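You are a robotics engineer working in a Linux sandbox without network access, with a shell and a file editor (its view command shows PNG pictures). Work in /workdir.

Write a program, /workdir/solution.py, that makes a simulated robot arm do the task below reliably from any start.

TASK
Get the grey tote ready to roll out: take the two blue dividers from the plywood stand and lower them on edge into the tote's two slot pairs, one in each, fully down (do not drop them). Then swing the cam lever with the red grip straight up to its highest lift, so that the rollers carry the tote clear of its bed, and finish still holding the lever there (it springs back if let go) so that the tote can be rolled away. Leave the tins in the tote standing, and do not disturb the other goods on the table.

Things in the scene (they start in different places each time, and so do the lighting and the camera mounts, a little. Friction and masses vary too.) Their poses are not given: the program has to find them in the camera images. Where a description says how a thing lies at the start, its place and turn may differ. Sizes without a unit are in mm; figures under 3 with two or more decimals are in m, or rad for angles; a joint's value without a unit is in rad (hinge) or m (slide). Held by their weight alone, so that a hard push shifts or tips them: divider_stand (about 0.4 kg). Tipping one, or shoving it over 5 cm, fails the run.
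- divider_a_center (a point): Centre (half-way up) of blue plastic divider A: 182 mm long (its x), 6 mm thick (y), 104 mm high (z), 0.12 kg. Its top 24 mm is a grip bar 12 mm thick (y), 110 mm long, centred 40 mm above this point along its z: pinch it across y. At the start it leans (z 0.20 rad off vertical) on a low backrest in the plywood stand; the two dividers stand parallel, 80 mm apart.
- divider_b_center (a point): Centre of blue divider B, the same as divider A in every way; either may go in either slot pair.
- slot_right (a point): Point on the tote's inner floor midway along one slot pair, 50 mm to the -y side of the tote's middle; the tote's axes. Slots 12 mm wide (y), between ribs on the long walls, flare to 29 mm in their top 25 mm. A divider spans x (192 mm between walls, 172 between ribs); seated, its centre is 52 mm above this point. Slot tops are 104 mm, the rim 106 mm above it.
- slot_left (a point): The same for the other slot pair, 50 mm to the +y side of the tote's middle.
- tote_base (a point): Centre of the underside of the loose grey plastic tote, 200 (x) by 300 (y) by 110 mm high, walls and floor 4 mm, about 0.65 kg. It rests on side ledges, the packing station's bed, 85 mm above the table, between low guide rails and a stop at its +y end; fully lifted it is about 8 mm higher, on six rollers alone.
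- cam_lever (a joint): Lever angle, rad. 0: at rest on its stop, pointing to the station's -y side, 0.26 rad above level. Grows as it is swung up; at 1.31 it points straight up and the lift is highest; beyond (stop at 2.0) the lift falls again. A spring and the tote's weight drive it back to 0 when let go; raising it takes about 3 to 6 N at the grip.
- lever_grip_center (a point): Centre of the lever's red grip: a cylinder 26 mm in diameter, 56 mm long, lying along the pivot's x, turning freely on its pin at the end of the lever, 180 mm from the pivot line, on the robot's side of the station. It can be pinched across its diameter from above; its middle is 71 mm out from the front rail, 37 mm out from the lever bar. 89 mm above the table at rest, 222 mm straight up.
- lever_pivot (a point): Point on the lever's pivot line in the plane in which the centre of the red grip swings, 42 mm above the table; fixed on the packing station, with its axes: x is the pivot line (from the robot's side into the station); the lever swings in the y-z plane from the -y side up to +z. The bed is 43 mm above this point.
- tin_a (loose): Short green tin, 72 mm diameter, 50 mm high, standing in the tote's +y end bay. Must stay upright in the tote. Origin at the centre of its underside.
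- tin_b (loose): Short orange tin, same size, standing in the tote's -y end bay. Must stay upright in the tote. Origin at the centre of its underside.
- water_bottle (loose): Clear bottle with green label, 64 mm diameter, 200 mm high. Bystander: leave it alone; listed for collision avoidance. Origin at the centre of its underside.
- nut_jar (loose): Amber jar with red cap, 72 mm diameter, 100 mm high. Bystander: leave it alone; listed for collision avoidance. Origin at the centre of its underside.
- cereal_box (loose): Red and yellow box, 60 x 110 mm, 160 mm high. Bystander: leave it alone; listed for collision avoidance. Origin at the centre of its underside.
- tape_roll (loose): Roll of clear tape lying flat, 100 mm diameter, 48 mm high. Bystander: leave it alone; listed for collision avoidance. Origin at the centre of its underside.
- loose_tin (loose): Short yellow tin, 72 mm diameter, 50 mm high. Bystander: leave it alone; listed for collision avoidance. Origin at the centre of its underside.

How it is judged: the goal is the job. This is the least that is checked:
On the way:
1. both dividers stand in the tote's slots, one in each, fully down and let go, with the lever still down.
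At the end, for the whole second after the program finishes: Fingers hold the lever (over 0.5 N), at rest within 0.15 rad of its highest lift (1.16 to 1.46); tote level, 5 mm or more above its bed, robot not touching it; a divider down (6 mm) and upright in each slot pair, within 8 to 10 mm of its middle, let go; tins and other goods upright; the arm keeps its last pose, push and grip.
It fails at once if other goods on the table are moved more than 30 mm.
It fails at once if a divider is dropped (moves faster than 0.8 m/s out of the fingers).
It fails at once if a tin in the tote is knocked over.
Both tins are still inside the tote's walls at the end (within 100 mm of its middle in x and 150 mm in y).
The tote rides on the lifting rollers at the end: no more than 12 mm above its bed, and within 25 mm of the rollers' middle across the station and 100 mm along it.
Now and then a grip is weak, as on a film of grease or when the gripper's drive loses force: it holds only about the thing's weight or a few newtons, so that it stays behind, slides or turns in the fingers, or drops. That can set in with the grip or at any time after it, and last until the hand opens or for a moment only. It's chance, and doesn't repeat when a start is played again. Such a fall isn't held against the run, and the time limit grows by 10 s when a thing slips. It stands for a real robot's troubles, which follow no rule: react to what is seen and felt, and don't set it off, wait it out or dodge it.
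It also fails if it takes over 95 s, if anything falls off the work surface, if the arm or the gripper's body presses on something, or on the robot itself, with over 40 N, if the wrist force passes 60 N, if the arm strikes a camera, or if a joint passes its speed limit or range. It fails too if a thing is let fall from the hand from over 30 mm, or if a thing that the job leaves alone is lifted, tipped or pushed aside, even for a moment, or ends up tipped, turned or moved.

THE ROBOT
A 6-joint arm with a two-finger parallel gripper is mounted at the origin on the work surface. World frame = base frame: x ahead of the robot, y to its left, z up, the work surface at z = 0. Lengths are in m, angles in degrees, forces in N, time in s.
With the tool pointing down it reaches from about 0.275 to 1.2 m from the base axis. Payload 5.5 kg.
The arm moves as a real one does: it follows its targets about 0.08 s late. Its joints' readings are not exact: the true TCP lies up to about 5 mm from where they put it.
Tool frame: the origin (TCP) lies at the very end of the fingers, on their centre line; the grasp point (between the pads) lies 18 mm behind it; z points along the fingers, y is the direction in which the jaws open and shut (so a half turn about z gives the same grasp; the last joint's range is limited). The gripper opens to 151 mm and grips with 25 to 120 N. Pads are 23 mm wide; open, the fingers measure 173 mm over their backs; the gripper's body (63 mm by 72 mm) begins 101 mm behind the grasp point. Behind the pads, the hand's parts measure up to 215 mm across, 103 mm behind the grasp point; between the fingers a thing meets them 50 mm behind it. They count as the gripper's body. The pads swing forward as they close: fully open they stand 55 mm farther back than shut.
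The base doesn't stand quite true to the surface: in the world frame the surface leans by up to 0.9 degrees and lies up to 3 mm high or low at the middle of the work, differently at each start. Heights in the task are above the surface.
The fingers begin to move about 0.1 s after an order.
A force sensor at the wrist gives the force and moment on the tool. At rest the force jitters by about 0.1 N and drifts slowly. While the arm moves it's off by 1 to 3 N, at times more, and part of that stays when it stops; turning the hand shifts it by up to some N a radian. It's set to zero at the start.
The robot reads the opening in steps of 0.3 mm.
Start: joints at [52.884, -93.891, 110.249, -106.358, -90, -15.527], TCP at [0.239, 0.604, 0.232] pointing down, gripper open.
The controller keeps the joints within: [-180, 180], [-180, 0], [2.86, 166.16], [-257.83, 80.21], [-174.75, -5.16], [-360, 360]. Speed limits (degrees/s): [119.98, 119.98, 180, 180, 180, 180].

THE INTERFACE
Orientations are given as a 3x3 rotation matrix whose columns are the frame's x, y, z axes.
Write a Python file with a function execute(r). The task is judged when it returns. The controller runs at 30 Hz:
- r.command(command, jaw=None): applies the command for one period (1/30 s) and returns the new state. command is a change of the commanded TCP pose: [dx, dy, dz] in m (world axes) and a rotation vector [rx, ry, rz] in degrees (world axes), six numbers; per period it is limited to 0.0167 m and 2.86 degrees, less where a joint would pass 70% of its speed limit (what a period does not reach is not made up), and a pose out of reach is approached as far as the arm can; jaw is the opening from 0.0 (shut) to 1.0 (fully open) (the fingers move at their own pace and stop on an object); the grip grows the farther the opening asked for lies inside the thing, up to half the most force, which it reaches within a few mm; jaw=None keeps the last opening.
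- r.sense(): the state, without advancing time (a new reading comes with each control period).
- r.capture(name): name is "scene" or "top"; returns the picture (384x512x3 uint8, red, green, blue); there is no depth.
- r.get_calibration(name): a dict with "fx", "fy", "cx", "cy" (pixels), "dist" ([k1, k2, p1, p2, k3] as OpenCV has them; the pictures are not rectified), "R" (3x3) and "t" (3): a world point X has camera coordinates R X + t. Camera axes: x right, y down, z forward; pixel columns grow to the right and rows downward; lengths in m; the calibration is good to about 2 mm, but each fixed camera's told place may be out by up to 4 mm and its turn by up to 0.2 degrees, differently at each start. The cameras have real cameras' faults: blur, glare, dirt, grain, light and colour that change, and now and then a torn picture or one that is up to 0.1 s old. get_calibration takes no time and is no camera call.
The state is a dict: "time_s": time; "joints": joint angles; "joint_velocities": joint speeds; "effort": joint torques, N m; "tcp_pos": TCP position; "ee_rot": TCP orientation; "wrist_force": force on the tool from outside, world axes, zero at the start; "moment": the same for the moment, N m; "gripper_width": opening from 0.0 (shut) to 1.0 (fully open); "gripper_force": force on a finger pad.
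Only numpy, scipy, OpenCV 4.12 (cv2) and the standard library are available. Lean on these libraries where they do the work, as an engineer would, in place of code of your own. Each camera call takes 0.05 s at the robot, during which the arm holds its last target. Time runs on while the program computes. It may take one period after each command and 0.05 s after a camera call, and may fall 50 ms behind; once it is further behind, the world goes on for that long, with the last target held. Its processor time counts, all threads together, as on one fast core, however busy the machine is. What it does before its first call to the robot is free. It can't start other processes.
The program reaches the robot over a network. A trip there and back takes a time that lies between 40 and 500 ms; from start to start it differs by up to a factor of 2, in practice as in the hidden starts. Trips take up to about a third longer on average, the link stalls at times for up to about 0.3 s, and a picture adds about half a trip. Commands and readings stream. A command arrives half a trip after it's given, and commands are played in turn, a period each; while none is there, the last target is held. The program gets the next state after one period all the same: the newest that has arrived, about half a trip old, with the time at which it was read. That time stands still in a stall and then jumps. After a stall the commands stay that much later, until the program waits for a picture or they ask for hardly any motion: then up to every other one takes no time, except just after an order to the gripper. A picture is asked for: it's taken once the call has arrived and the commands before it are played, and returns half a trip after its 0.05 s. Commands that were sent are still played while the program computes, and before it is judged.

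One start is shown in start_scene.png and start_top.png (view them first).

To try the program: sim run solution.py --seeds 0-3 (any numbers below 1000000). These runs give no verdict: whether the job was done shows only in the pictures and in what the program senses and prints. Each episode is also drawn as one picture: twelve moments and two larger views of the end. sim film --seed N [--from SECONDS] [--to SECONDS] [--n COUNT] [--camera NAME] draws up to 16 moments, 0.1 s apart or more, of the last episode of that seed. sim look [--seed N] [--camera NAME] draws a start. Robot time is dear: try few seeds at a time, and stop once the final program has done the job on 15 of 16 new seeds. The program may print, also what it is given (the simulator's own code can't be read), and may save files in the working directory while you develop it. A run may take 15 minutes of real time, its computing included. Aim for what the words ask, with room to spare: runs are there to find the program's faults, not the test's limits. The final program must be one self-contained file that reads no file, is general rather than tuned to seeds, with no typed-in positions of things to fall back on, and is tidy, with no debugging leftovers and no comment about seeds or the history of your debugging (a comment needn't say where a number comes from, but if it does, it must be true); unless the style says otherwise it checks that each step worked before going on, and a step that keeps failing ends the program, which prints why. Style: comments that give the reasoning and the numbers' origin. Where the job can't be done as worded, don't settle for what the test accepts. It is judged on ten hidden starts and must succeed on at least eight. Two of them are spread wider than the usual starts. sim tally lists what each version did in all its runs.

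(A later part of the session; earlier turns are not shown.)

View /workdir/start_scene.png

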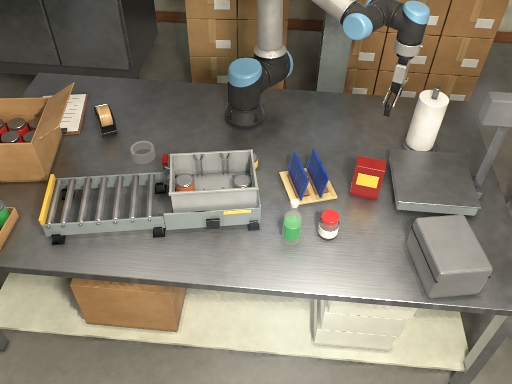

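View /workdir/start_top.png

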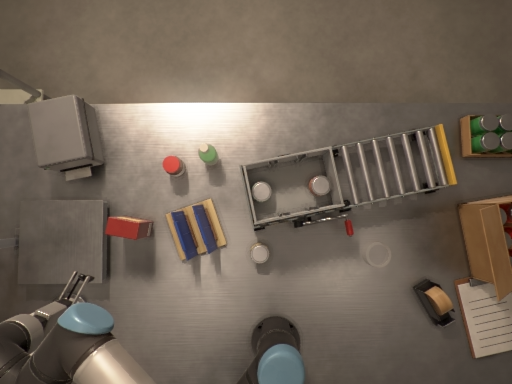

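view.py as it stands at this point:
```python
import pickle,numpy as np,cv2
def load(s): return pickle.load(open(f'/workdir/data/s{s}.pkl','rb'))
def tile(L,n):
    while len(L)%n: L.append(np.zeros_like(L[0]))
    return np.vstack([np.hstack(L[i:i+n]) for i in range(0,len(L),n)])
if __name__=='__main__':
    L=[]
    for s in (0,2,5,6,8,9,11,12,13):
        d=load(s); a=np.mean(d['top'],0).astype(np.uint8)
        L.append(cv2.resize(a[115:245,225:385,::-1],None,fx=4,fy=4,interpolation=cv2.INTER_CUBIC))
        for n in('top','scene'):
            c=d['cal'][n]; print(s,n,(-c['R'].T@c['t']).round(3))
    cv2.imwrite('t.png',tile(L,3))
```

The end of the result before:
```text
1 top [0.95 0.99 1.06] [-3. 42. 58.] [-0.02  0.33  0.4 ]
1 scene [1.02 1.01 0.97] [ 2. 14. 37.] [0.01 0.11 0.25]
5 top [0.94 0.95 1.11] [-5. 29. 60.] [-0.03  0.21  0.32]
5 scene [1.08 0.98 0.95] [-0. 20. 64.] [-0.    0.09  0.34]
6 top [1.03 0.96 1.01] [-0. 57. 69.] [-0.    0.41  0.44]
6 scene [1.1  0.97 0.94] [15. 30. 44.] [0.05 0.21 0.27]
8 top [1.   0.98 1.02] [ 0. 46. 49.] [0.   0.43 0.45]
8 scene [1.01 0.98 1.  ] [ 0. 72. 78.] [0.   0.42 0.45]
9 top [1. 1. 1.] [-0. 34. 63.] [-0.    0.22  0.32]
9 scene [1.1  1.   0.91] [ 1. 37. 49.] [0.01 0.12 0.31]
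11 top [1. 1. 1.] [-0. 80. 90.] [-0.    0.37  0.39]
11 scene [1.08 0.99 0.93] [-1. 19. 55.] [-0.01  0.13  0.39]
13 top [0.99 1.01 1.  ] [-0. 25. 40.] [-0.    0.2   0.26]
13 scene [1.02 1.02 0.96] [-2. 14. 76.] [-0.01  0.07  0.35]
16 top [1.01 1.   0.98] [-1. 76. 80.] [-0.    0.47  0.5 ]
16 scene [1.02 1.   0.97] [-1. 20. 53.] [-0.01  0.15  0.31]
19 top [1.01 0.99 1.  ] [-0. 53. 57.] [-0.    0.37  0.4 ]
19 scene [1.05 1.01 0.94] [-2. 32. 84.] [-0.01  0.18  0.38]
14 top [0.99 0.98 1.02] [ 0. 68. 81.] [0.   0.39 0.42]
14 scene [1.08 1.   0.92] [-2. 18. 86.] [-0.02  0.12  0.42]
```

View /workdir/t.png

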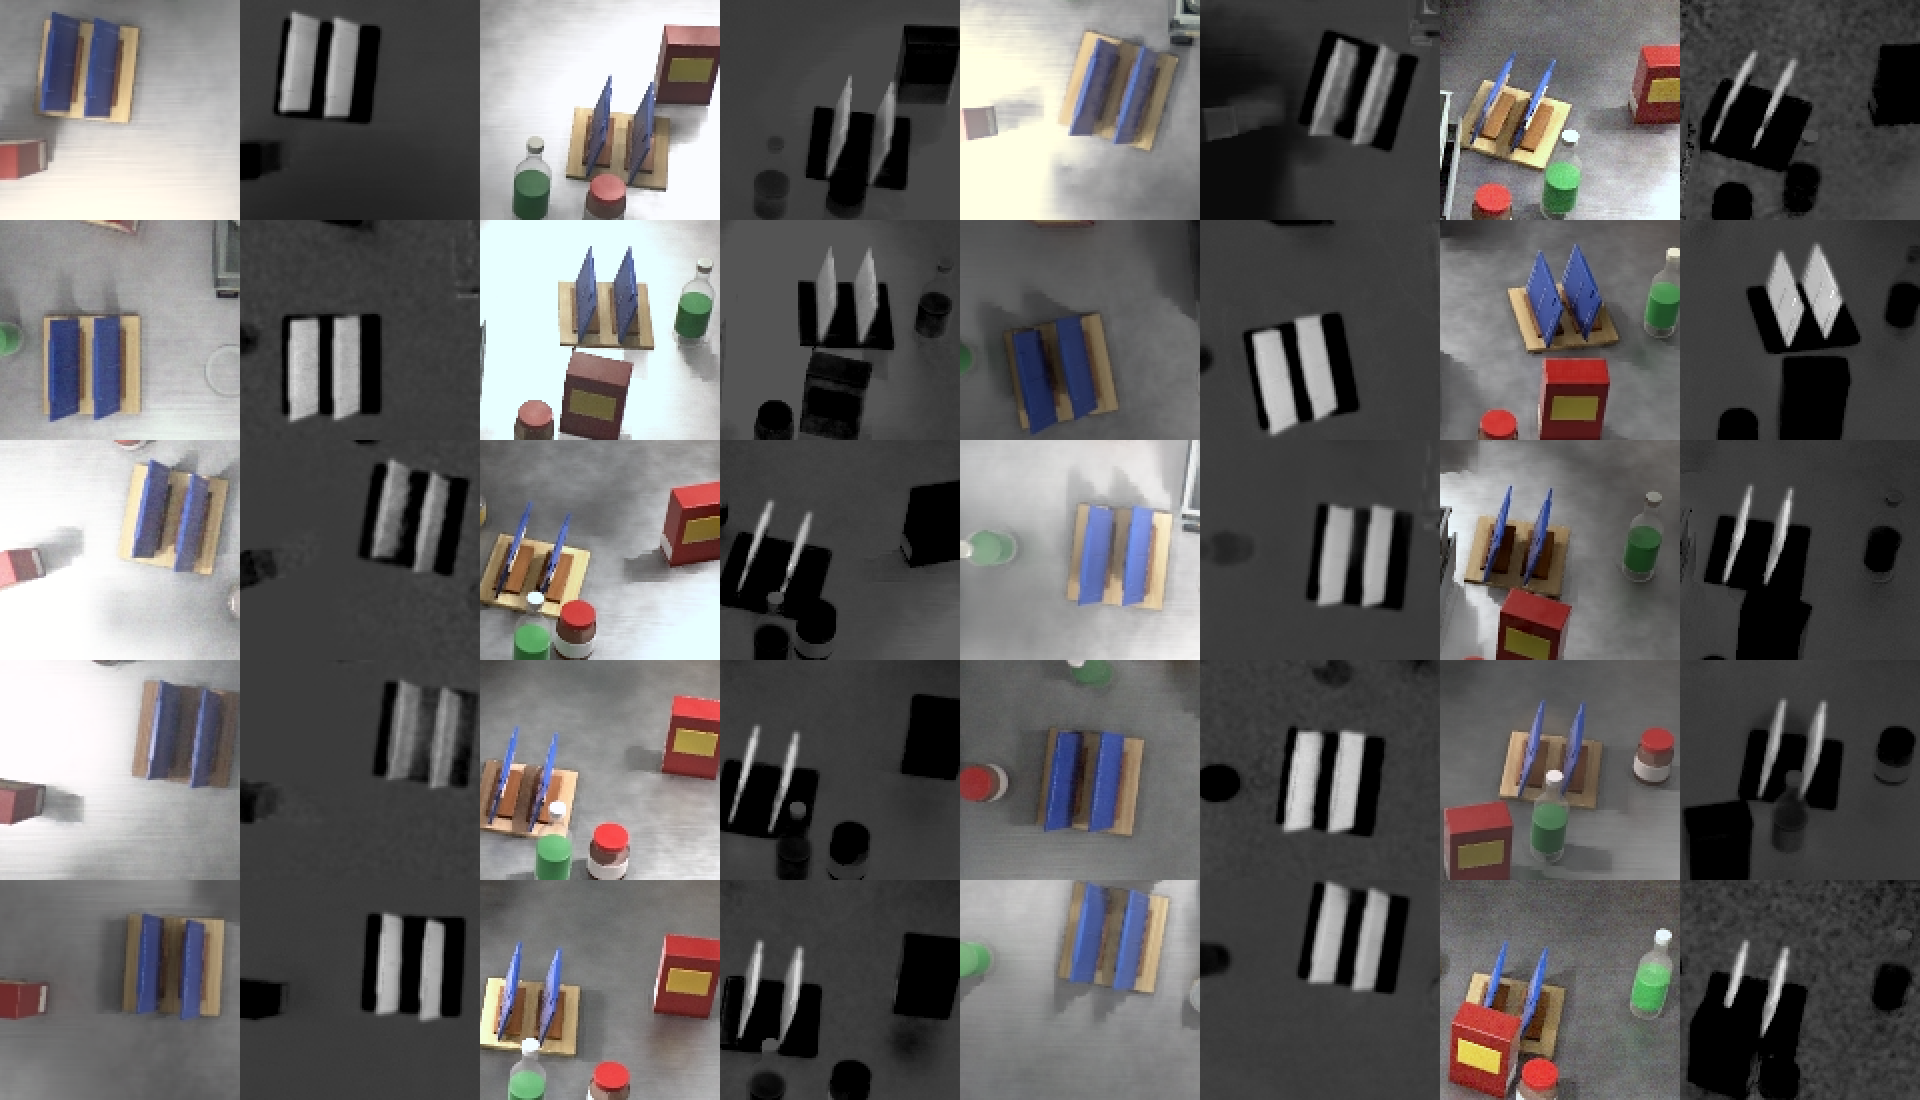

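```bash
cd /workdir; cat > vis.py <<'E'
import itertools

import cv2
import numpy as np
from scipy import ndimage, optimize
from scipy.spatial.transform import Rotation

# ---------------------------------------------------------------- geometry
# Metres and radians, from the task's description unless a comment says otherwise.
PLATE = np.array([0.091, 0.003, 0.052])     # divider, half sizes
BAR = np.array([0.055, 0.006, 0.012])       # its grip bar, half sizes
BAR_UP = 0.040                              # bar's centre above the divider's centre
LEAN = 0.20
STAND_Z = 0.064                             # centre of a divider in the stand (triangulated)
RIM_Z = 0.085 + 0.110                       # bed + tote
RIM_HALF = np.array([0.100, 0.150])         # middle line of the rim's top face, and
RIM_WIDTH = 0.008                           # that face's width (both measured in pictures)
SLOT_Y = 0.050
SEATED_BELOW_RIM = 0.106 - 0.052            # a seated divider's centre
GRIP_Z, GRIP_DIAMETER, GRIP_LENGTH = 0.089, 0.026, 0.056
LEVER_LENGTH, LEVER_REST = 0.180, 0.26
UP = np.array([0.0, 0.0, 1.0])


class Failure(Exception):
    """A step that could not be done; the text says why."""


def turn(rotvec):
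    return Rotation.from_rotvec(rotvec).as_matrix()


def rotvec(matrix):
    return Rotation.from_matrix(matrix).as_rotvec()


class Pose:
    """A place p and axes R (columns)."""

    def __init__(self, p, R):
        self.p, self.R = np.array(p, float), np.array(R, float)

    def __call__(self, points):
        return np.asarray(points) @ self.R.T + self.p

    def __matmul__(self, other):
        return Pose(self(other.p), self.R @ other.R)

    def inverse(self):
        return Pose(-self.R.T @ self.p, self.R.T)

    def shifted(self, world):
        return Pose(self.p + world, self.R)

    def nudged(self, step):
        """Moved by step[:3] and turned by step[3:], in its own axes."""
        return self @ Pose(step[:3], turn(step[3:]))


# ------------------------------------------------------------------ vision
class Camera:
    def __init__(self, cal):
        self.R, self.t, self.dist = (np.array(cal[k], float) for k in ("R", "t", "dist"))
        self.K = np.array([[cal["fx"], 0, cal["cx"]], [0, cal["fy"], cal["cy"]], [0, 0, 1.0]])
        self.centre = -self.R.T @ self.t

    def project(self, points):
        """cv2.projectPoints without its Jacobians, which would cost most of the time."""
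        q = np.asarray(points) @ self.R.T + self.t
        x, y = q[..., 0] / q[..., 2], q[..., 1] / q[..., 2]
        k1, k2, p1, p2, k3 = self.dist
        r2 = x * x + y * y
        radial = 1 + r2 * (k1 + r2 * (k2 + r2 * k3))
        u = x * radial + 2 * p1 * x * y + p2 * (r2 + 2 * x * x)
        v = y * radial + 2 * p2 * x * y + p1 * (r2 + 2 * y * y)
        return np.stack([u, v], -1) * np.diag(self.K)[:2] + self.K[:2, 2]

    def on_level(self, pixels, z):
        """Where the pixels' rays meet the level plane at height z."""
        flat = cv2.undistortPoints(np.asarray(pixels, float).reshape(-1, 1, 2), self.K, self.dist)[:, 0]
        rays = np.c_[flat, np.ones(len(flat))] @ self.R
        return self.centre + rays * ((z - self.centre[2]) / rays[:, 2])[:, None]


def sample(image, pixels):
    uv = pixels.astype(np.float32)
    return cv2.remap(image, uv[..., 0], uv[..., 1], cv2.INTER_CUBIC, borderMode=cv2.BORDER_REPLICATE)


class View:
    """One camera's picture, as brightness and as how blue and how red each pixel is."""

    def __init__(self, camera, frames):
        self.camera = camera
        # The median of three drops a torn frame and lessens the grain.
        rgb = np.median(np.array(frames, np.float32), axis=0)
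        # Most of the picture is grey, so its usual tint is the light's. Clipped pixels say nothing.
        some = rgb[96:288:3, 96:416:3].reshape(-1, 3)
        some = some[(some.max(1) < 250) & (some.min(1) > 10)]
        white = np.median(some / some.mean(1, keepdims=True), axis=0)
        unclipped = np.clip((255 - rgb.max(2, keepdims=True)) / 20, 0, 1)
        red, green, blue = np.moveaxis(rgb / (1 + (white - 1) * unclipped), 2, 0).astype(np.float32)
        self.grey = rgb @ np.float32([0.299, 0.587, 0.114])
        self.blue = blue - np.maximum(red, green)
        self.red = red - np.maximum(green, blue)
        self.blue_share = cv2.GaussianBlur(self.blue / (blue + 20), (0, 0), 0.8)
        self.red_share = cv2.GaussianBlur(self.red / (red + 20), (0, 0), 0.8)


def blobs(mask, least, most):
    """Pixel lists (column, row) of the mask's patches with an area in the given range."""
    count, labels, stats, _ = cv2.connectedComponentsWithStats(mask.astype(np.uint8))
    return [np.argwhere(labels == i)[:, ::-1] for i in range(1, count)
            if least <= stats[i, cv2.CC_STAT_AREA] <= most]


def oblong(points, weights=None):
    """Centre, width, length and heading (within a quarter turn of +x) of a level patch."""
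    spread, axes = np.linalg.eigh(np.cov(points[:, :2].T, aweights=weights))
    width, length = np.sqrt(12 * np.abs(spread))        # an even strip's variance is size^2 / 12
    heading = (np.arctan2(axes[1, 1], axes[0, 1]) + np.pi / 2) % np.pi - np.pi / 2
    return np.average(points, axis=0, weights=weights), width, length, heading


def grip_candidates(top):
    """(centre, heading) of the red patches that have about the lever grip's size."""
    found = []
    for pixels in blobs(top.red_share > 0.10, 40, 400):
        redness = top.red[pixels[:, 1], pixels[:, 0]]
        full = np.percentile(redness, 80)
        weights = np.clip(2 * redness / full - 0.5, 1e-6, 1)      # puts the outline at half the redness
        centre, width, length, heading = oblong(top.camera.on_level(pixels, GRIP_Z), weights)
        if 0.6 < width / GRIP_DIAMETER < 1.5 and 0.75 < length / GRIP_LENGTH < 1.3:
            found.append((centre, heading))
    return found


def search_rim(top, grip, heading):
    """Best match (score, pose) for the rim, a bright rectangle, beside a supposed lever grip."""
    cell = 0.002
    # The tote's middle lies about 185 mm in from the grip and 180 mm along (measured in pictures).
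    middle, play = np.array([0.185, 0.180]), np.array([10, 20])         # play in cells
    nx, ny = np.round(RIM_HALF / cell).astype(int)
    reach = play + [nx + 4, ny + 4]
    gx, gy = np.meshgrid(*(np.arange(-n, n + 1) * cell for n in reach), indexing="ij")
    grid = np.stack([gx + middle[0], gy + middle[1], np.full_like(gx, RIM_Z - GRIP_Z)], -1)
    light = np.log(top.grey + 10)

    def ridges(strips, axis):
        # Capped softly, so that one glaring line cannot outvote the other sides.
        return sum(np.tanh((strips - np.roll(strips, k, axis)) / 0.2) for k in (-3, 3))

    best = (-np.inf, None)
    for yaw in heading + np.radians(np.arange(-8, 8.1, 1.0)):
        frame = Pose(grip, turn(yaw * UP))
        plan = sample(light, top.camera.project(frame(grid)))
        long_sides = ridges(cv2.blur(plan, (2 * ny - 9, 1)), 0)
        ends = ridges(cv2.blur(plan, (1, 2 * nx - 9)), 1)
        score = (np.roll(long_sides, nx, 0) + np.roll(long_sides, -nx, 0)
                 + np.roll(ends, ny, 1) + np.roll(ends, -ny, 1))[nx + 4:-nx - 4, ny + 4:-ny - 4] / 8
        i, j = np.unravel_index(score.argmax(), score.shape)
        if score[i, j] > best[0]:
            best = (score[i, j], Pose(frame(grid[i + nx + 4, j + ny + 4]), frame.R))
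    return best


def fit_rim(view, tote, reach=0.004):
    """Refine the rim's pose in its own plane; also the share of its pieces that agree.

    Across each 45 mm piece the picture is modelled as a blurred band between two levels. Fitting
    all three levels keeps a dark inside and a bright outside from pulling the band aside.
    """
    pieces = [(axis, side, along) for axis, count in ((0, 6), (1, 4)) for side in (-1, 1)
              for along in (np.arange(count) - (count - 1) / 2) * 0.045]
    across = np.arange(-0.009, 0.0091, 0.001)
    shifts = np.arange(-reach, reach + 1e-6, 0.00025)
    blur = 0.0013                                         # of the logistic edge: about half a pixel
    inside, outside = (1 / (1 + np.exp((s * across + RIM_WIDTH / 2) / blur)) for s in (1, -1))
    model = np.stack([inside, 1 - inside - outside, outside], 1)
    for _ in range(2):
        normals, places, found = [], [], []
        for axis, side, along in pieces:
            normal, tangent = side * np.eye(3)[axis], np.eye(3)[1 - axis]
            place = normal * RIM_HALF[axis] + tangent * along
            fine = np.arange(-reach - 0.009, reach + 0.0091, 0.00025)
            patch = place + fine[:, None, None] * normal + np.linspace(-0.022, 0.022, 15)[:, None] * tangent
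            profile = sample(view.grey, view.camera.project(tote(patch))).mean(1)
            windows = np.interp(shifts[:, None] + across, fine, profile).T
            levels = np.linalg.lstsq(model, windows, rcond=None)[0]
            unexplained = np.var(windows - model @ levels, axis=0) / (np.var(windows, axis=0) + 1)
            contrast = levels[1] - levels[0]
            k = np.argmax(contrast * (1 - unexplained) + 0.5 * np.minimum(levels[1] - levels[2], contrast))
            if contrast[k] > 3 and 0 < k < len(shifts) - 1:
                normals.append(normal), places.append(place), found.append(shifts[k])
        if len(found) < 8:
            return tote, 0.0
        normals, places = np.array(normals), np.array(places)
        # Unknowns: x, y, yaw and a growth all round, which takes up an error of height or band width.
        design = np.c_[normals[:, :2], np.cross(places, normals)[:, 2], np.ones(len(found))]
        fit = optimize.least_squares(lambda v: np.r_[design @ v - found, v[3]] / 0.0007, np.zeros(4),
                                     loss="cauchy", x_scale=1e-3)
        tote = tote.nudged(np.array([fit.x[0], fit.x[1], 0, 0, 0, fit.x[2]]))
    return tote, np.sum(np.abs(fit.fun[:-1]) < 2) / len(pieces)


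def find_station(top):
    """The tote (centre of its rim) and the centre of the lever's grip, as the top camera has them."""
    matches = [(*search_rim(top, grip, heading), grip) for grip, heading in grip_candidates(top)]
    if not matches:
        return None
    score, tote, grip = max(matches, key=lambda m: m[0])
    tote, agreeing = fit_rim(top, tote)
    return (tote, grip, score, agreeing) if score > 0.2 and agreeing >= 0.5 else None


CORNERS = np.array(list(itertools.product((-1, 1), repeat=3)))
DIVIDER_BOXES = (CORNERS * PLATE, CORNERS * BAR + BAR_UP * UP)


def outline(camera, divider):
    """Points on a divider's silhouette, in its own frame, and their outward normals in the picture."""
    hulls = []
    for box in DIVIDER_BOXES:
        pixels = camera.project(divider(box)).astype(np.float32)
        order = cv2.convexHull(pixels, returnPoints=False)[:, 0]
        hulls.append((box[order], pixels[order]))
    points, normals = [], []
    for (corners, pixels), (_, other) in zip(hulls, hulls[::-1]):
        for i in range(len(corners)):
            edge = pixels[i] - pixels[i - 1]
            length = np.linalg.norm(edge)
            count = int(length / 1.5 + 0.5)
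            for s in (np.arange(count) + 0.5) / max(count, 1):
                if cv2.pointPolygonTest(other, tuple(map(float, pixels[i - 1] + s * edge)), False) < 0:
                    points.append(corners[i - 1] + s * (corners[i] - corners[i - 1]))
                    normals.append(np.array([edge[1], -edge[0]]) / length)
    return np.array(points), np.array(normals)


def blue_edges(view, divider, reach):
    """For each outline point, the nearest step from blue to not blue along its normal."""
    points, normals = outline(view.camera, divider)
    steps = np.arange(-reach - 1.5, reach + 1.51, 0.25)
    pixels = view.camera.project(divider(points))
    # Plywood is less than "not blue"; a floor near zero keeps it from shifting the edge.
    profiles = np.maximum(sample(view.blue, pixels[:, None] + steps[:, None] * normals[:, None]), -10)
    fall = (profiles[:, :-12] - profiles[:, 12:]) + (profiles[:, 3:-9] - profiles[:, 9:-3])
    k = fall.argmax(1)
    rows = np.arange(len(k))
    edges = pixels + steps[6:-6][k][:, None] * normals
    real = ((fall[rows, k] > 20) & (k > 0) & (k < fall.shape[1] - 1)
            & (np.max([sample(view.blue_share, (edges - d * normals)[None])[0] for d in (1, 2.5)], axis=0) > 0.06))
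    return points[real], normals[real], edges[real], len(points)


def fit_divider(views, guess, doubt, reaches=(5, 3, 2, 2)):
    """Fit a divider's silhouette to the blue edges, held to the guess by `doubt` (six standard
    deviations in its own axes). Returns the pose and, per view, the share of its outline that fits."""
    step, shares = np.zeros(6), [0.0] * len(views)
    for reach in reaches:
        edges = [blue_edges(view, guess.nudged(step * doubt), reach) for view in views]

        def misfits(v):
            pose = guess.nudged(v * doubt)
            return [np.sum((view.camera.project(pose(points)) - found) * normals, 1)
                    for view, (points, normals, found, _) in zip(views, edges)]

        def cost(v):
            # Cauchy weighting for the edges only, as a hidden part gives false ones.
            miss = np.concatenate(misfits(v)) / (0.25 * reach)
            return np.r_[np.sign(miss) * np.sqrt(np.log1p(miss ** 2)), v]

        step = optimize.least_squares(cost, step, method="lm", xtol=1e-3, ftol=1e-3).x
        shares = [np.sum(np.abs(miss) < 1) / e[3] for miss, e in zip(misfits(step), edges)]
    return guess.nudged(step * doubt), shares


def find_standing_dividers(top):
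    """Poses of the dividers that lean in the stand, as the top camera has them."""
    found = []
    for level in (0.08, 0.14, 0.22):        # glare washes the blue out; a blue light adds to it
        for pixels in blobs(top.blue_share > level, 100, 1500):
            centre, width, length, heading = oblong(top.camera.on_level(pixels, STAND_Z))
            if not (0.14 < length < 0.23 and width < 0.085):
                continue
            if any(np.linalg.norm(centre - known.p) < 0.04 for known, _ in found):
                continue
            fits = [fit_divider([top], Pose(centre, turn(heading * UP) @ turn([lean, 0, 0])),
                                np.array([0.02, 0.02, 0.002, 0.005, 0.005, 0.2])) for lean in (-LEAN, LEAN)]
            pose, (share,) = max(fits, key=lambda f: f[1])
            if share > 0.55:
                found.append((pose, share))
    return found
E
cat > p2.py <<'E'
from view import *
from vis import *
import time,sys
L=[];L2=[]
def draw(img,cam,P,x0,y0,k,col):
    for u,v in cam.project(P): cv2.circle(img,(int((u-x0+.5)*k),int((v-y0+.5)*k)),1,col,-1)
for s in range(20):
    d=load(s); t=time.time(); top=View(Camera(d['cal']['top']),d['top']); sc=View(Camera(d['cal']['scene']),d['scene'])
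    st=find_station(top); t1=time.time(); dv=find_standing_dividers(top); t2=time.time()
    if st is None: print(s,'NO',grip_candidates(top)); continue
    tote,grip,score,ag=st
    t2_,ag2=fit_rim(sc,tote,.014); t2_,ag2=fit_rim(sc,t2_)
    one=[(tote.inverse()@fit_rim(View(top.camera,[f]),tote)[0]).p[:2]*1e3 for f in d['top']]
    print(s,'%.2f %.2f'%(t1-t,t2-t1),tote.p.round(3),np.degrees(rotvec(tote.R)[2]).round(1),(tote.inverse()(grip)*1e3).round(1)[:2],'%.2f %.2f'%(score,ag),'sd',np.std(one,0).round(1),'| sc',((tote.inverse()@t2_).p[:2]*1e3).round(1),np.degrees(rotvec(tote.R.T@t2_.R)[2]).round(1),ag2)
    for p,sh in dv:
        q,shs=fit_divider([top,sc],p,np.array([.01,.01,.01,.05,.02,.05]))
        print('     ',p.p.round(4),np.degrees(Rotation.from_matrix(p.R).as_euler('ZYX')).round(1),round(sh,2),'both',q.p.round(4),np.degrees(Rotation.from_matrix(q.R).as_euler('ZYX')).round(1),np.round(shs,2))
    if len(dv)==2: print('      rel',((dv[0][0].inverse()@dv[1][0]).p*1e3).round(1))
    u=top.camera.project(np.mean([p.p for p,_ in dv],0)).astype(int)-40
    im=cv2.resize(d['top'][0][u[1]:u[1]+80,u[0]:u[0]+80,::-1],None,fx=5,fy=5,interpolation=cv2.INTER_CUBIC)
    for p,_ in dv: draw(im,top.camera,p(outline(top.camera,p)[0]),*u,5,(0,255,0))
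    L.append(im)
cv2.imwrite('t.png',tile(L,5))
E
python3 p2.py
```

View /workdir/t.png

```text
0 0.13 0.05 [ 0.612 -0.076  0.195] -8.2 [-192.9 -183.2] 0.86 0.95 sd [0. 0.] | sc [ 1.4 -1.7] 0.6 0.6
      [0.4296 0.3536 0.0648] [  5.8  -0.8 -11.1] 0.64 both [0.4308 0.3527 0.0822] [ 6.2 -1.  -6.9] [0.58 0.63]
      [0.4271 0.2746 0.0629] [  6.8   0.1 -10.8] 0.96 both [0.4275 0.2727 0.0766] [ 6.1 -0.6 -9.8] [0.94 0.59]
      rel [-10.5 -76.5 -16.9]
1 0.12 0.05 [ 0.59  -0.155  0.195] 10.2 [-190.4 -176.3] 0.80 0.95 sd [0. 0.] | sc [ 7.2 -5. ] 0.4 0.85
      [0.5566 0.4522 0.0613] [ -7.1  -0.1 -10.5] 0.84 both [0.5561 0.4485 0.0701] [-7.5 -0.1 -7.7] [1.   0.73]
      [0.545  0.3714 0.0617] [ -6.1   0.1 -10.6] 0.95 both [0.5461 0.3681 0.0742] [-7.1 -0.  -8.3] [0.88 0.89]
      rel [ -1.5 -80.3 -14.5]
2 0.12 0.05 [ 0.634 -0.089  0.195] -7.5 [-187.4 -181.6] 0.87 0.85 sd [0. 0.] | sc [-0.2  6.6] 0.9 0.85
      [0.5558 0.4381 0.0615] [ -8.2   0.1 -10.6] 0.93 both [0.5565 0.4414 0.0505] [-9.8 -1.5 -8.3] [0.95 0.42]
      [0.5356 0.3606 0.0627] [ -8.5   0.1 -11. ] 0.98 both [0.536  0.3623 0.0555] [ -9.5  -0.9 -10.2] [1.  0.6]
      rel [ -9.  -78.4 -13.4]
3 0.12 0.05 [ 0.675 -0.073  0.195] 2.5 [-186.3 -174.7] 0.88 0.80 sd [0. 0.] | sc [4.1 2.4] 0.2 0.95
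      [0.5121 0.3105 0.0664] [-20.   -0.1  11.8] 0.99 both [0.5124 0.313  0.0557] [-20.    0.1  12.7] [1.   0.36]
      [0.4763 0.2377 0.0654] [-20.6  -0.   10.9] 0.99 both [0.4779 0.2385 0.0545] [-20.2   0.7  10. ] [1.   0.36]
      rel [ -8.7 -79.1  15.5]
4 0.09 0.08 [ 0.623 -0.026  0.195] -7.7 [-189.4 -175.9] 0.94 0.95 sd [0. 0.] | sc [-5.2 -1.1] 0.3 0.95
      [0.4682 0.2823 0.0627] [  2.   -0.  -10.5] 0.98 both [0.4675 0.2816 0.0674] [ 1.5  0.1 -9. ] [0.98 0.68]
      [0.4551 0.3614 0.0623] [  0.5  -0.1 -10.5] 0.98 both [0.4547 0.361  0.0669] [ 0.9  0.4 -8.7] [1.   0.89]
      rel [-10.3  78.2  14.2]
5 0.12 0.05 [ 0.7   -0.021  0.195] -3.9 [-183.4 -172.8] 0.81 0.80 sd [0. 0.] | sc [ 2.2 -1.7] 1.1 0.95
      [0.4963 0.3149 0.0669] [-17.1  -0.4  11.7] 0.97 both [0.4973 0.3142 0.0701] [-17.1  -0.5  12.4] [0.99 0.36]
      [0.4837 0.2341 0.0659] [-17.1  -0.1  10.8] 1.0 both [0.4848 0.2331 0.0709] [-17.    0.2   9.8] [1.   0.38]
      rel [ 11.7 -79.4  15.3]
6 0.10 0.05 [ 0.661 -0.028  0.195] -1.1 [-193.4 -179.5] 0.88 0.95 sd [0.  0.1] | sc [3.6 1.1] 0.1 0.6
      [0.3898 0.4224 0.0619] [  0.4   0.2 -10.5] 0.99 both [0.39   0.4217 0.0639] [ 0.9  0.3 -8.6] [0.99 0.97]
      [0.3948 0.3418 0.0626] [  1.1   0.3 -10.6] 0.99 both [0.3952 0.341  0.0652] [ 0.9 -0.1 -9.3] [1.   0.97]
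      rel [  4.4 -79.4 -14. ]
7 0.11 0.05 [ 0.636 -0.109  0.195] -3.8 [-190.3 -180.3] 0.88 0.80 sd [0.  0.1] | sc [-2.4  3.7] 0.4 1.0
      [0.4478 0.3775 0.0629] [ 25.1  -0.2 -10.7] 1.0 both [0.4497 0.373  0.0848] [25.9  0.4 -8.3] [0.96 0.6 ]
      [0.4114 0.4491 0.0627] [ 25.3  -0.3 -10.7] 1.0 both [0.4128 0.4465 0.0773] [ 27.5   1.1 -10.2] [0.83 0.7 ]
      rel [-2.5 79.  14.6]
8 0.09 0.05 [ 0.607 -0.066  0.195] 6.9 [-192.2 -176. ] 0.98 1.00 sd [0. 0.] | sc [6.8 0.1] -0.2 1.0
      [0.3878 0.316  0.0634] [ 13.1   0.1 -10.9] 1.0 both [0.3874 0.3163 0.0601] [ 12.8  -0.2 -10.2] [1.   0.96]
      [0.3592 0.3919 0.0626] [ 13.1   0.2 -10.8] 0.99 both [0.3588 0.3922 0.06  ] [12.8 -0.6 -9.8] [1.   0.99]
      rel [-10.6  79.1  14.4]
9 0.12 0.08 [ 0.701 -0.088  0.195] 7.4 [-193.5 -184.7] 0.85 1.00 sd [0.  0.1] | sc [-2.6  1.4] -0.0 0.8
      [0.5526 0.2889 0.0666] [-11.4  -0.2  11.4] 0.99 both [0.5519 0.2912 0.0535] [-11.4  -0.1  11.1] [0.97 0.32]
      [0.5194 0.1976 0.064 ] [-11.6   0.2 -11.1] 0.94 both [0.5188 0.1983 0.0609] [-11.7   0.8 -10.7] [0.97 0.72]
      rel [-14.5 -94.7  16.4]
10 0.11 0.05 [ 0.655 -0.062  0.195] -5.3 [-191.5 -166.3] 0.93 1.00 sd [0. 0.] | sc [5.4 5.2] 0.3 0.8
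      [0.4632 0.3579 0.063 ] [ 20.7  -0.  -10.6] 0.99 both [0.4632 0.3587 0.0647] [20.2  0.1 -8.9] [1.  0.7]
      [0.4477 0.4373 0.0618] [ 21.1   0.  -10.7] 0.93 both [0.4508 0.4373 0.0704] [19.8 -1.7 -8.9] [0.88 0.73]
      rel [13.7 78.6 13.4]
11 0.13 0.08 [ 0.602 -0.021  0.195] -8.5 [-185.  -186.5] 0.86 1.00 sd [0. 0.] | sc [ 2.2 -2.3] 0.1 0.9
      [0.4494 0.3163 0.0631] [ -6.8   0.1 -11.3] 1.0 both [0.4498 0.3158 0.0656] [ -7.2  -0.7 -10.7] [1.   0.89]
      [0.449  0.2369 0.0637] [ -6.4  -0.  -11.2] 1.0 both [0.4493 0.2359 0.0696] [ -6.7  -0.7 -10.6] [1.   0.94]
      rel [  9.  -77.6 -14.8]
12 0.09 0.05 [ 0.628 -0.051  0.195] -5.6 [-188.  -172.8] 0.79 1.00 sd [0. 0.] | sc [ 3.4 -0.1] -0.3 0.7
      [0.5952 0.39   0.0626] [-16.4   0.1 -10.8] 0.78 both [0.5956 0.3908 0.0616] [-16.8  -0.7  -9.2] [0.79 0.64]
      [0.5693 0.3138 0.0634] [-16.6  -0.  -11.1] 0.99 both [0.5695 0.3141 0.0611] [-17.   -1.  -10.6] [0.99 0.83]
      rel [ -3.4 -79.2 -14.2]
13 0.14 0.08 [ 0.66  -0.092  0.195] -4.1 [-186.2 -187.8] 0.77 1.00 sd [0.  0.1] | sc [ 0.1 -0.1] 0.2 0.95
      [0.5322 0.2522 0.0634] [ -8.   -0.2 -11.2] 0.92 both [0.5324 0.2528 0.0628] [ -8.9  -1.6 -10.2] [0.96 0.85]
      [0.5155 0.1751 0.064 ] [ -8.1  -0.1 -11.6] 0.94 both [0.5156 0.1747 0.0687] [ -8.2  -0.4 -11.5] [0.95 0.93]
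      rel [ -5.7 -77.3 -14.8]
14 0.09 0.05 [ 0.622 -0.118  0.195] 8.9 [-192.9 -178.6] 0.72 0.90 sd [0.3 0. ] | sc [ 1.3 -0.3] -0.0 1.0
      [0.5377 0.3062 0.0634] [ -8.2   0.  -11.2] 1.0 both [0.5377 0.307  0.059 ] [ -8.6  -0.4 -10.4] [1.   0.82]
      [0.5268 0.2273 0.0642] [ -8.2  -0.1 -11.3] 1.0 both [0.527  0.2277 0.0609] [ -8.5  -0.6 -10.9] [1.   0.67]
      rel [  0.4 -78.3 -14.5]
15 0.09 0.05 [ 0.62  -0.013  0.195] -8.0 [-188.6 -168.1] 0.62 0.70 sd [0. 0.] | sc [7.7 3.7] 0.7 0.95
      [0.4753 0.3576 0.0632] [ 30.5  -0.3 -10.8] 1.0 both [0.4753 0.3581 0.0619] [29.9 -0.9 -9.5] [1.   0.96]
      [0.4436 0.4329 0.0625] [ 30.5  -0.4 -10.6] 0.96 both [0.4428 0.4338 0.0614] [30.1 -1.1 -8.5] [1.   0.78]
      rel [10.9 79.7 14.4]
16 0.10 0.08 [ 0.676 -0.119  0.195] -1.2 [-192.5 -166.7] 0.87 1.00 sd [0. 0.] | sc [1.8 9.9] -0.2 1.0
      [0.4555 0.3758 0.0636] [ -8.6   0.  -10.9] 0.72 both [0.455  0.3836 0.043 ] [-8.4  0.1 -8. ] [0.93 0.77]
      [0.4529 0.2949 0.0642] [ -8.1   0.1 -11.2] 1.0 both [0.4509 0.3008 0.0343] [ -8.7  -1.2 -11.2] [0.96 0.83]
      rel [  9.5 -79.1 -14.5]
17 0.11 0.05 [ 0.648 -0.107  0.195] -1.1 [-185.2 -171.1] 0.91 1.00 sd [0. 0.] | sc [11.6 -5.6] 0.7 0.9
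      [0.5064 0.2694 0.066 ] [-26.2  -0.2  11. ] 1.0 both [0.5102 0.2676 0.065 ] [-25.9   0.7  10.5] [0.96 0.36]
      [0.4616 0.1851 0.0635] [-26.3   0.2 -10.8] 0.91 both [0.4633 0.1841 0.0682] [-26.2   0.2  -9.7] [0.89 0.44]
      rel [ -2.9 -94.2  15.8]
18 0.09 0.08 [ 0.65  -0.011  0.195] -6.9 [-190.4 -175.8] 0.84 0.90 sd [0. 0.] | sc [0.2 5.3] -0.1 0.6
      [0.5056 0.3757 0.063 ] [ 17.8  -0.2 -10.5] 1.0 both [0.506  0.3774 0.0623] [17.4 -0.7 -8.3] [1.   0.68]
      [0.4788 0.4526 0.063 ] [ 17.7  -0.1 -10.6] 0.93 both [0.479  0.4536 0.0645] [17.2 -0.1 -8.5] [0.98 0.86]
      rel [-2.  80.1 14.8]
19 0.10 0.05 [ 0.692 -0.116  0.195] -7.3 [-188.7 -178.1] 0.80 0.90 sd [0. 0.] | sc [-6.1 -3.9] 0.5 1.0
      [0.5155 0.2645 0.063 ] [ -3.2  -0.2 -10.7] 0.67 both [0.5158 0.2636 0.0791] [-3.2 -1.  -7.3] [0.98 0.82]
      [0.5049 0.1854 0.063 ] [ -2.9   0.1 -10.7] 0.99 both [0.5058 0.1837 0.0798] [-3.3 -0.6 -9.4] [0.92 0.9 ]
      rel [ -6.1 -78.2 -14.8]
```

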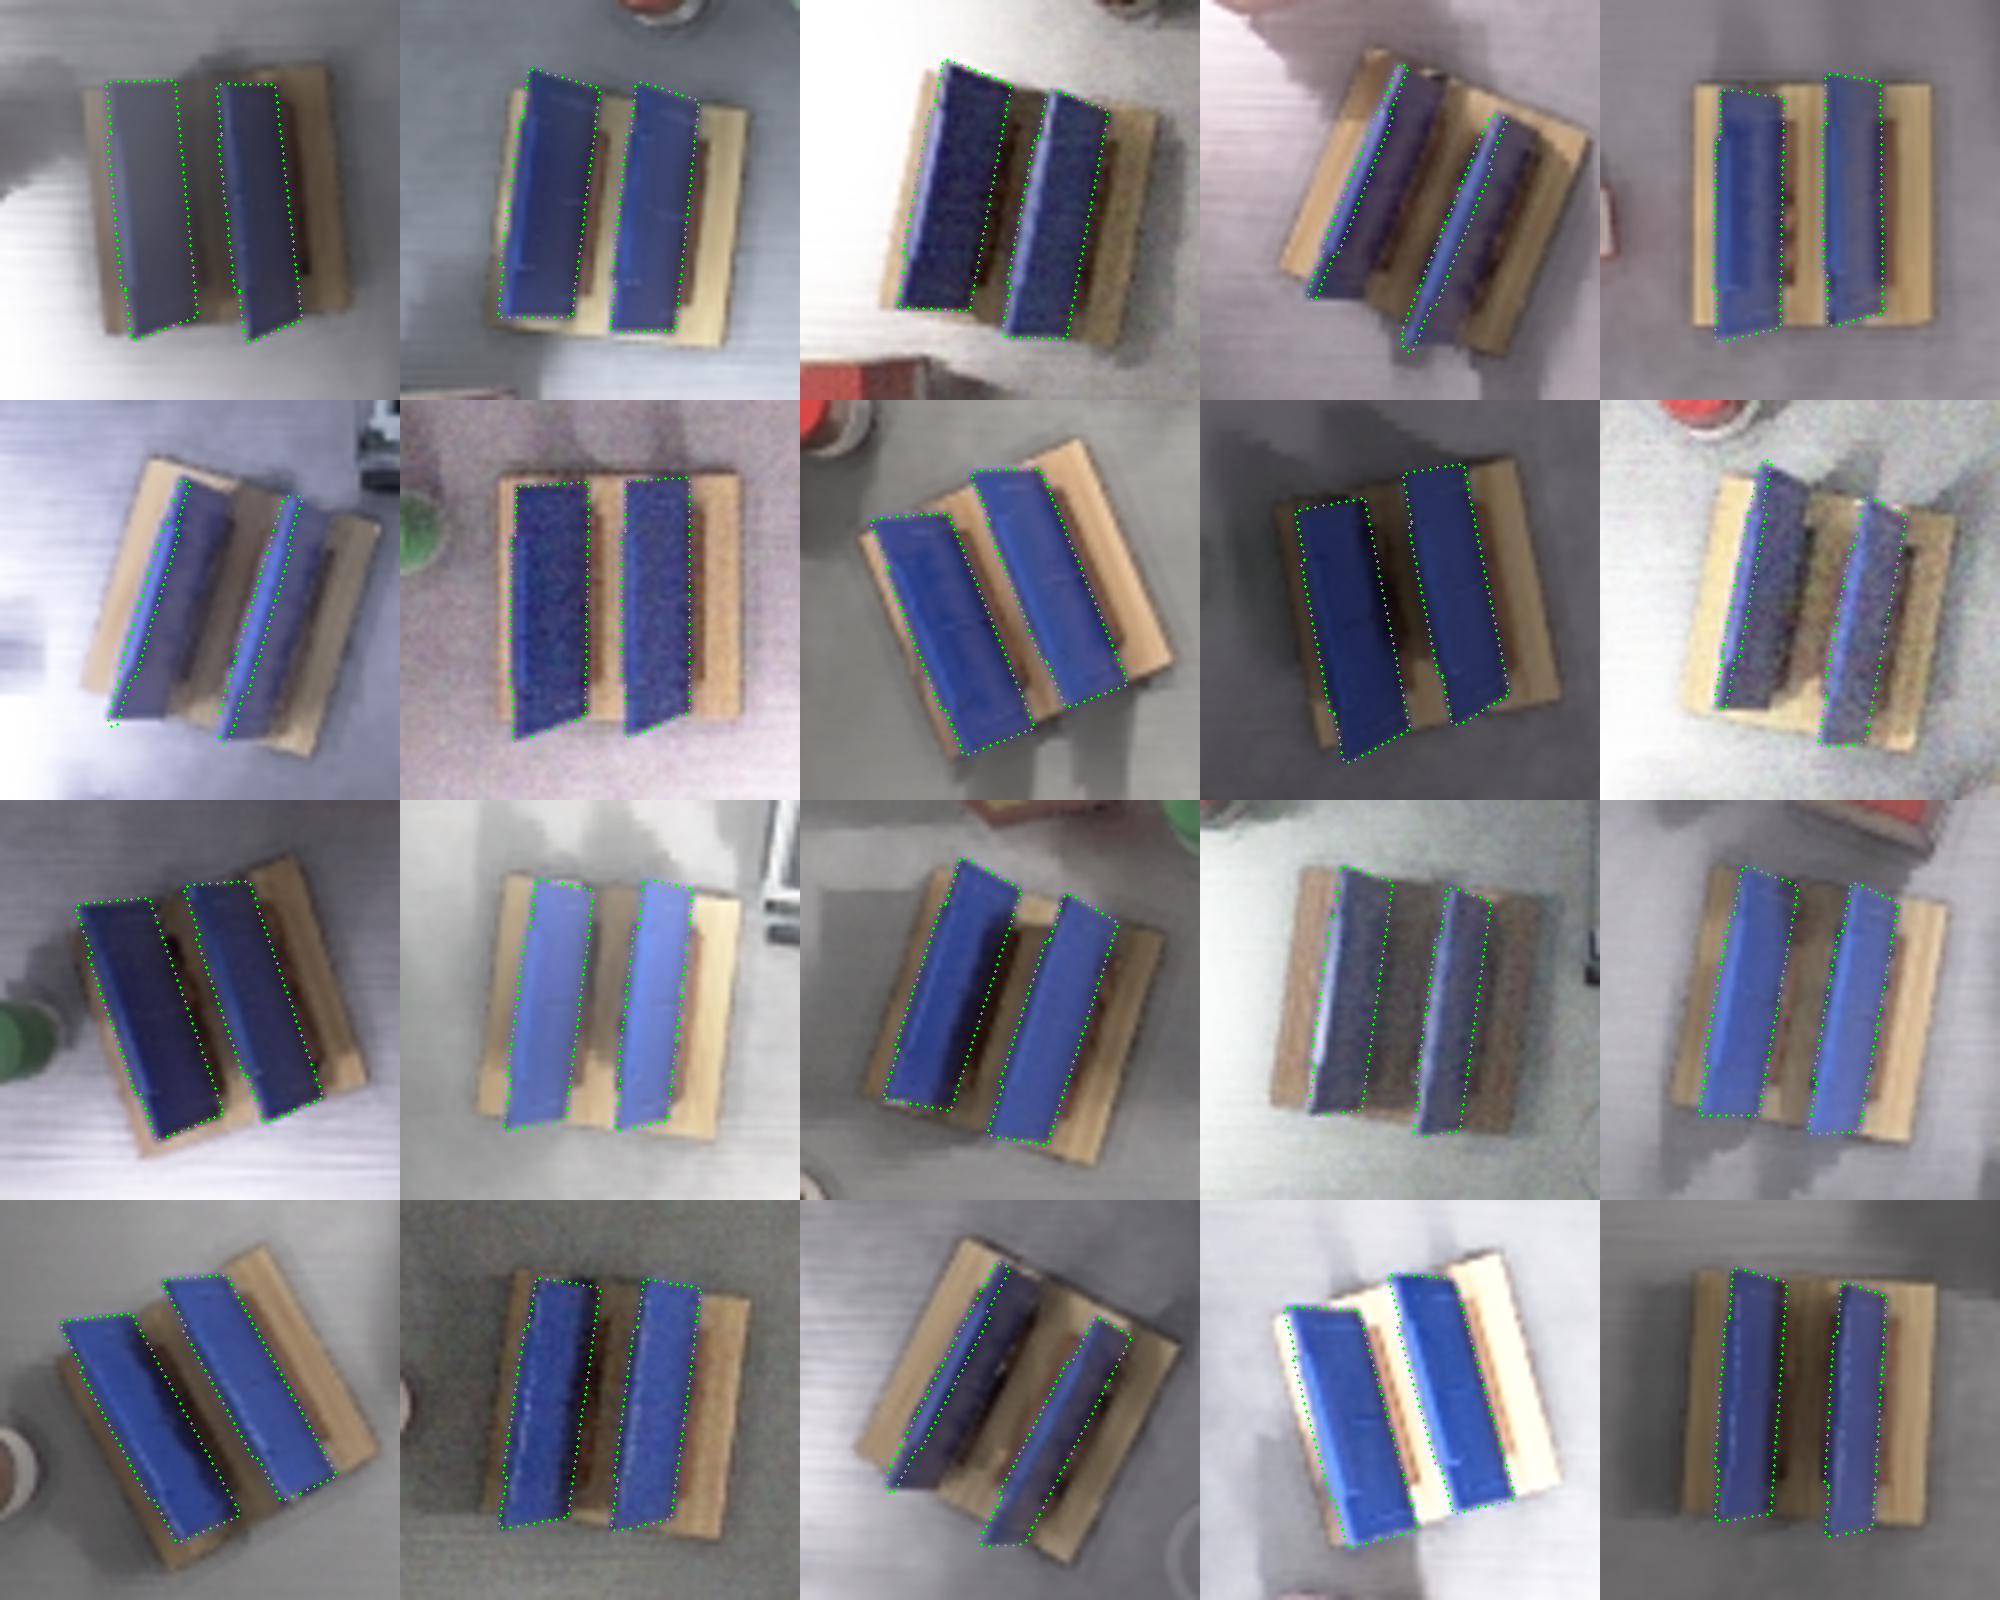

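```bash
cd /workdir; python3 - <<'E'
s=open('vis.py').read()
i=s.index('def find_standing_dividers')
s=s[:i]+'''def find_standing_dividers(top, scene, leans=(-LEAN, LEAN)):
    """Poses of the dividers that lean in the stand, as the top camera has them, and their lean.

    From above, a face that mirrors the plywood can pass for a divider leaning the other way,
    so the scene camera has a vote on the side, and both dividers must lean alike.
    """
    def with_lean(lean):
        found, support = [], 0.0
        for level in (0.08, 0.14, 0.22):        # glare washes the blue out; a blue light adds to it
            for pixels in blobs(top.blue_share > level, 60, 1500):
                centre, width, length, heading = oblong(top.camera.on_level(pixels, STAND_Z))
                if not (0.13 < length < 0.23 and width < 0.085):
                    continue
                if any(np.linalg.norm(centre - known.p) < 0.04 for known in found):
                    continue
                guess = Pose(centre, turn(heading * UP) @ turn([lean, 0, 0]))
                pose, (share,) = fit_divider([top], guess, [0.02, 0.02, 0.001, 0.002, 0.003, 0.2])
                if share > 0.45:
                    found.append(pose)
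                    support += share + 2 * fit_divider([scene], pose, [0.006] * 3 + [0.005] * 3)[1][0]
        return support, found, lean

    return max(map(with_lean, leans), key=lambda result: result[0])[1:]
'''
s=s.replace("    step, shares = np.zeros(6), [0.0] * len(views)\n","    step, doubt = np.zeros(6), np.array(doubt)\n")
open('vis.py','w').write(s)
E
cat > arm.py <<'E'


# --------------------------------------------------------------------- arm
RATE = 30.0
FULL_OPENING = 0.151
GRASP_BACK = 0.018                          # grasp point behind the TCP
TOOL_DOWN = np.diag([1.0, -1.0, -1.0])      # tool axes in the axes of a thing pinched from above


class Arm:
    """Streams motion, and keeps count of the commanded pose, since the readings come late."""

    def __init__(self, robot):
        self.robot = robot
        self.state = robot.sense()
        self.target = Pose(self.state["tcp_pos"], self.state["ee_rot"])

    @property
    def pose(self):
        return Pose(self.state["tcp_pos"], self.state["ee_rot"])

    @property
    def force(self):
        return np.array(self.state["wrist_force"])

    @property
    def opening(self):
        return self.state["gripper_width"] * FULL_OPENING

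    def step(self, goal=None, opening=None):
        goal = goal or self.target
        command = np.r_[goal.p - self.target.p, np.degrees(rotvec(goal.R @ self.target.R.T))]
        self.state = self.robot.command(command, None if opening is None else opening / FULL_OPENING)
        self.target = goal

    def wait(self, seconds):
        for _ in range(round(seconds * RATE)):
            self.step()

    def move(self, goal, speed=0.25, stop=None):
        start = self.target
        swing = rotvec(goal.R @ start.R.T)
        length = max(np.linalg.norm(goal.p - start.p), 0.3 * np.linalg.norm(swing))
        count = int(RATE * max(np.pi / 2 * length / speed, np.sqrt(np.pi ** 2 / 2 * length / 1.0))) + 1
        for s in (1 - np.cos(np.pi * np.arange(1, count + 1) / count)) / 2:
            self.step(Pose(start.p + s * (goal.p - start.p), turn(s * swing) @ start.R))
            if stop and stop():
                return False
        return True
E
cat > logw.py <<'E'


# ---- dev logging wrapper
import pickle as _pk, builtins as _b
_inner = execute
class _P:
    def __init__(s, r): s.r=r; s.log=[]; s.pics=[]; s.marks=[]; s.cal={n:r.get_calibration(n) for n in('top','scene')}
    def command(s,c,jaw=None):
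        st=s.r.command(c,jaw); s.log.append((np.array(c),jaw,st)); return st
    def sense(s): return s.r.sense()
    def get_calibration(s,n): return s.cal[n]
    def capture(s,n):
        im=s.r.capture(n); s.pics.append((n,im,s.r.sense(),len(s.log))); return im
def execute(r):
    p=_P(r); np.set_printoptions(precision=4,suppress=True,linewidth=200)
    def pr(*a): p.marks.append((len(p.log),' '.join(map(str,a)))); _b.print('%.1f'%r.sense()['time_s'],*a)
    globals()['print']=pr
    try: _inner(p)
    finally: _pk.dump(dict(log=p.log,pics=p.pics,cal=p.cal,marks=p.marks),open('/workdir/logs/r_%d.pkl'%int(abs(p.cal['top']['t'][0])*1e7),'wb')); _b.print('log',int(abs(p.cal['top']['t'][0])*1e7))
E
cat > e1.py <<'E'
def execute(r):
    cams={n:Camera(r.get_calibration(n)) for n in('top','scene')}
    top=View(cams['top'],[r.capture('top') for _ in range(3)]); sc=View(cams['scene'],[r.capture('scene')])
    tote,grip,_,_=find_station(top); dv,lean=find_standing_dividers(top,sc)
    dv.sort(key=lambda d:d.p[1]); a=Arm(r)
    H=Pose([0,0,BAR_UP-GRASP_BACK],TOOL_DOWN)
    a.step(opening=.05); a.move(a.target.shifted([0,0,.08]))
    g=dv[0]@H; pre=g.nudged(np.array([0,0,-.06,0,0,0]))
    a.move(Pose([*pre.p[:2],.31],g.R)); a.move(pre); print('pre'); a.move(g,.1); a.wait(.3); print('close')
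    a.step(opening=0); a.wait(1.2); print('lift',a.opening,a.state['gripper_force'],a.force)
    a.move(pre,.1); a.wait(.4); print('lifted',a.force); r.capture('top'); r.capture('scene')
    a.move(Pose([*pre.p[:2],.32],g.R))
    seat=tote@Pose([0,-SLOT_Y,-SEATED_BELOW_RIM],np.eye(3))@H
    for dy in (.3,.2,.1,0):
        a.move(Pose(seat([0,-dy,0])*[1,1,0]+[0,0,.32 if dy else .295],seat.R)); a.wait(.3); r.capture('top'); r.capture('scene'); print('hover',a.force,a.pose.p-a.target.p)
    f0=a.force
    while a.target.p[2]>seat.p[2]-.015 and a.force[2]-f0[2]<5:
        a.step(a.target.shifted([0,0,-(.03 if a.target.p[2]>seat.p[2]+.015 else .01)/RATE]))
    print('contact',a.target.p-seat.p,a.force); a.wait(.6); print(a.pose.p-seat.p,a.force); r.capture('top'); r.capture('scene')
    a.step(opening=.04); a.wait(.8); a.move(Pose([*a.target.p[:2],.28],seat.R))
    g=Pose(grip-GRASP_BACK*UP,seat.R)
    a.step(opening=.06); a.move(Pose([*g.p[:2],.28],g.R)); r.capture('top'); r.capture('scene');a.move(g.shifted(.05*UP)); a.move(g,.08); a.wait(.4); print('close lever',a.force); f0=a.force
    w=.06
    while w>.02 and np.linalg.norm(a.force-f0)<8 and a.state['gripper_force']<10:
        w-=.0004; a.step(opening=w)
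    a.wait(1); print('touch',w,a.opening,a.force,a.state['gripper_force']); r.capture('top'); r.capture('scene')
E
mkdir -p logs; cat vis.py arm.py e1.py logw.py > dev.py; sim run dev.py --seeds 3-4 --film
```

```text
seed 3: ran (36.27 s, 0.19 s of it while the program computed)
  peaks (forces smoothed over 0.04 s; joint_speed as a share of its limit): {'wrist_N': 15.15, 'joint_speed': 0.27}
  printed:
    5.8 pre
    7.0 close
    8.3 lift 0.009595709549071617 42.09959095402155 [-0.2329 -2.5908  5.7833]
    9.6 lifted [-0.0668 -0.5968 -1.4839]
    13.3 hover [ 0.0773 -0.6175 -1.3747] [-0.0001 -0.0001 -0.0003]
    14.8 hover [ 0.1542 -0.4085 -1.4284] [-0.0001 -0.0001 -0.0001]
    16.4 hover [-0.3294 -1.9474 -1.6644] [-0.0003  0.0061 -0.0002]
    17.9 hover [-0.0994 -0.3428 -1.368 ] [-0.0001 -0.     -0.0002]
    23.1 contact [0.     0.     0.0017] [-0.7598 -0.1527  3.9686]
    23.7 [ 0.0004 -0.0002  0.0022] [-0.017   0.0927  5.5718]
    30.2 close lever [ 0.167  -0.3625 -0.0091]
    34.4 touch 0.021600000000000143 0.022822228116710877 [-0.0999  4.9846  2.9222] 45.9127142932266
    log 932956
seed 4: ran (35.79 s, 0.26 s of it while the program computed)
  peaks (forces smoothed over 0.04 s; joint_speed as a share of its limit): {'wrist_N': 23.29, 'joint_speed': 0.21}
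  printed:
    5.3 pre
    6.5 close
    7.8 lift 0.009336366047745358 60.47540183601086 [-0.7008 -0.8284 11.0336]
    9.1 lifted [ 0.1682  0.519  -1.1257]
    12.8 hover [-0.0089  1.0623 -1.1118] [-0.     -0.0001 -0.0002]
    14.2 hover [ 0.1193  0.8376 -1.234 ] [-0.0001 -0.0001 -0.0001]
    15.7 hover [ 0.2802  0.6758 -1.0492] [-0.0001 -0.0001 -0.0001]
    17.2 hover [ 0.1438  0.5383 -1.2555] [-0.0001  0.0001 -0.0002]
    22.7 contact [ 0.     0.    -0.001] [-0.8021  0.9763  5.9444]
    23.3 [ 0.0012 -0.0005  0.0008] [-4.8671  2.1907 22.3341]
    29.7 close lever [-0.0405  0.6525 -0.1434]
    33.8 touch 0.023200000000000148 0.024118945623342176 [2.1091 9.4397 1.9457] 35.366741956939336
    log 907676
seed 3 drawn, picture: /workdir/pics/film_22_3.png
seed 4 drawn, picture: /workdir/pics/film_22_4.png
2 run
```

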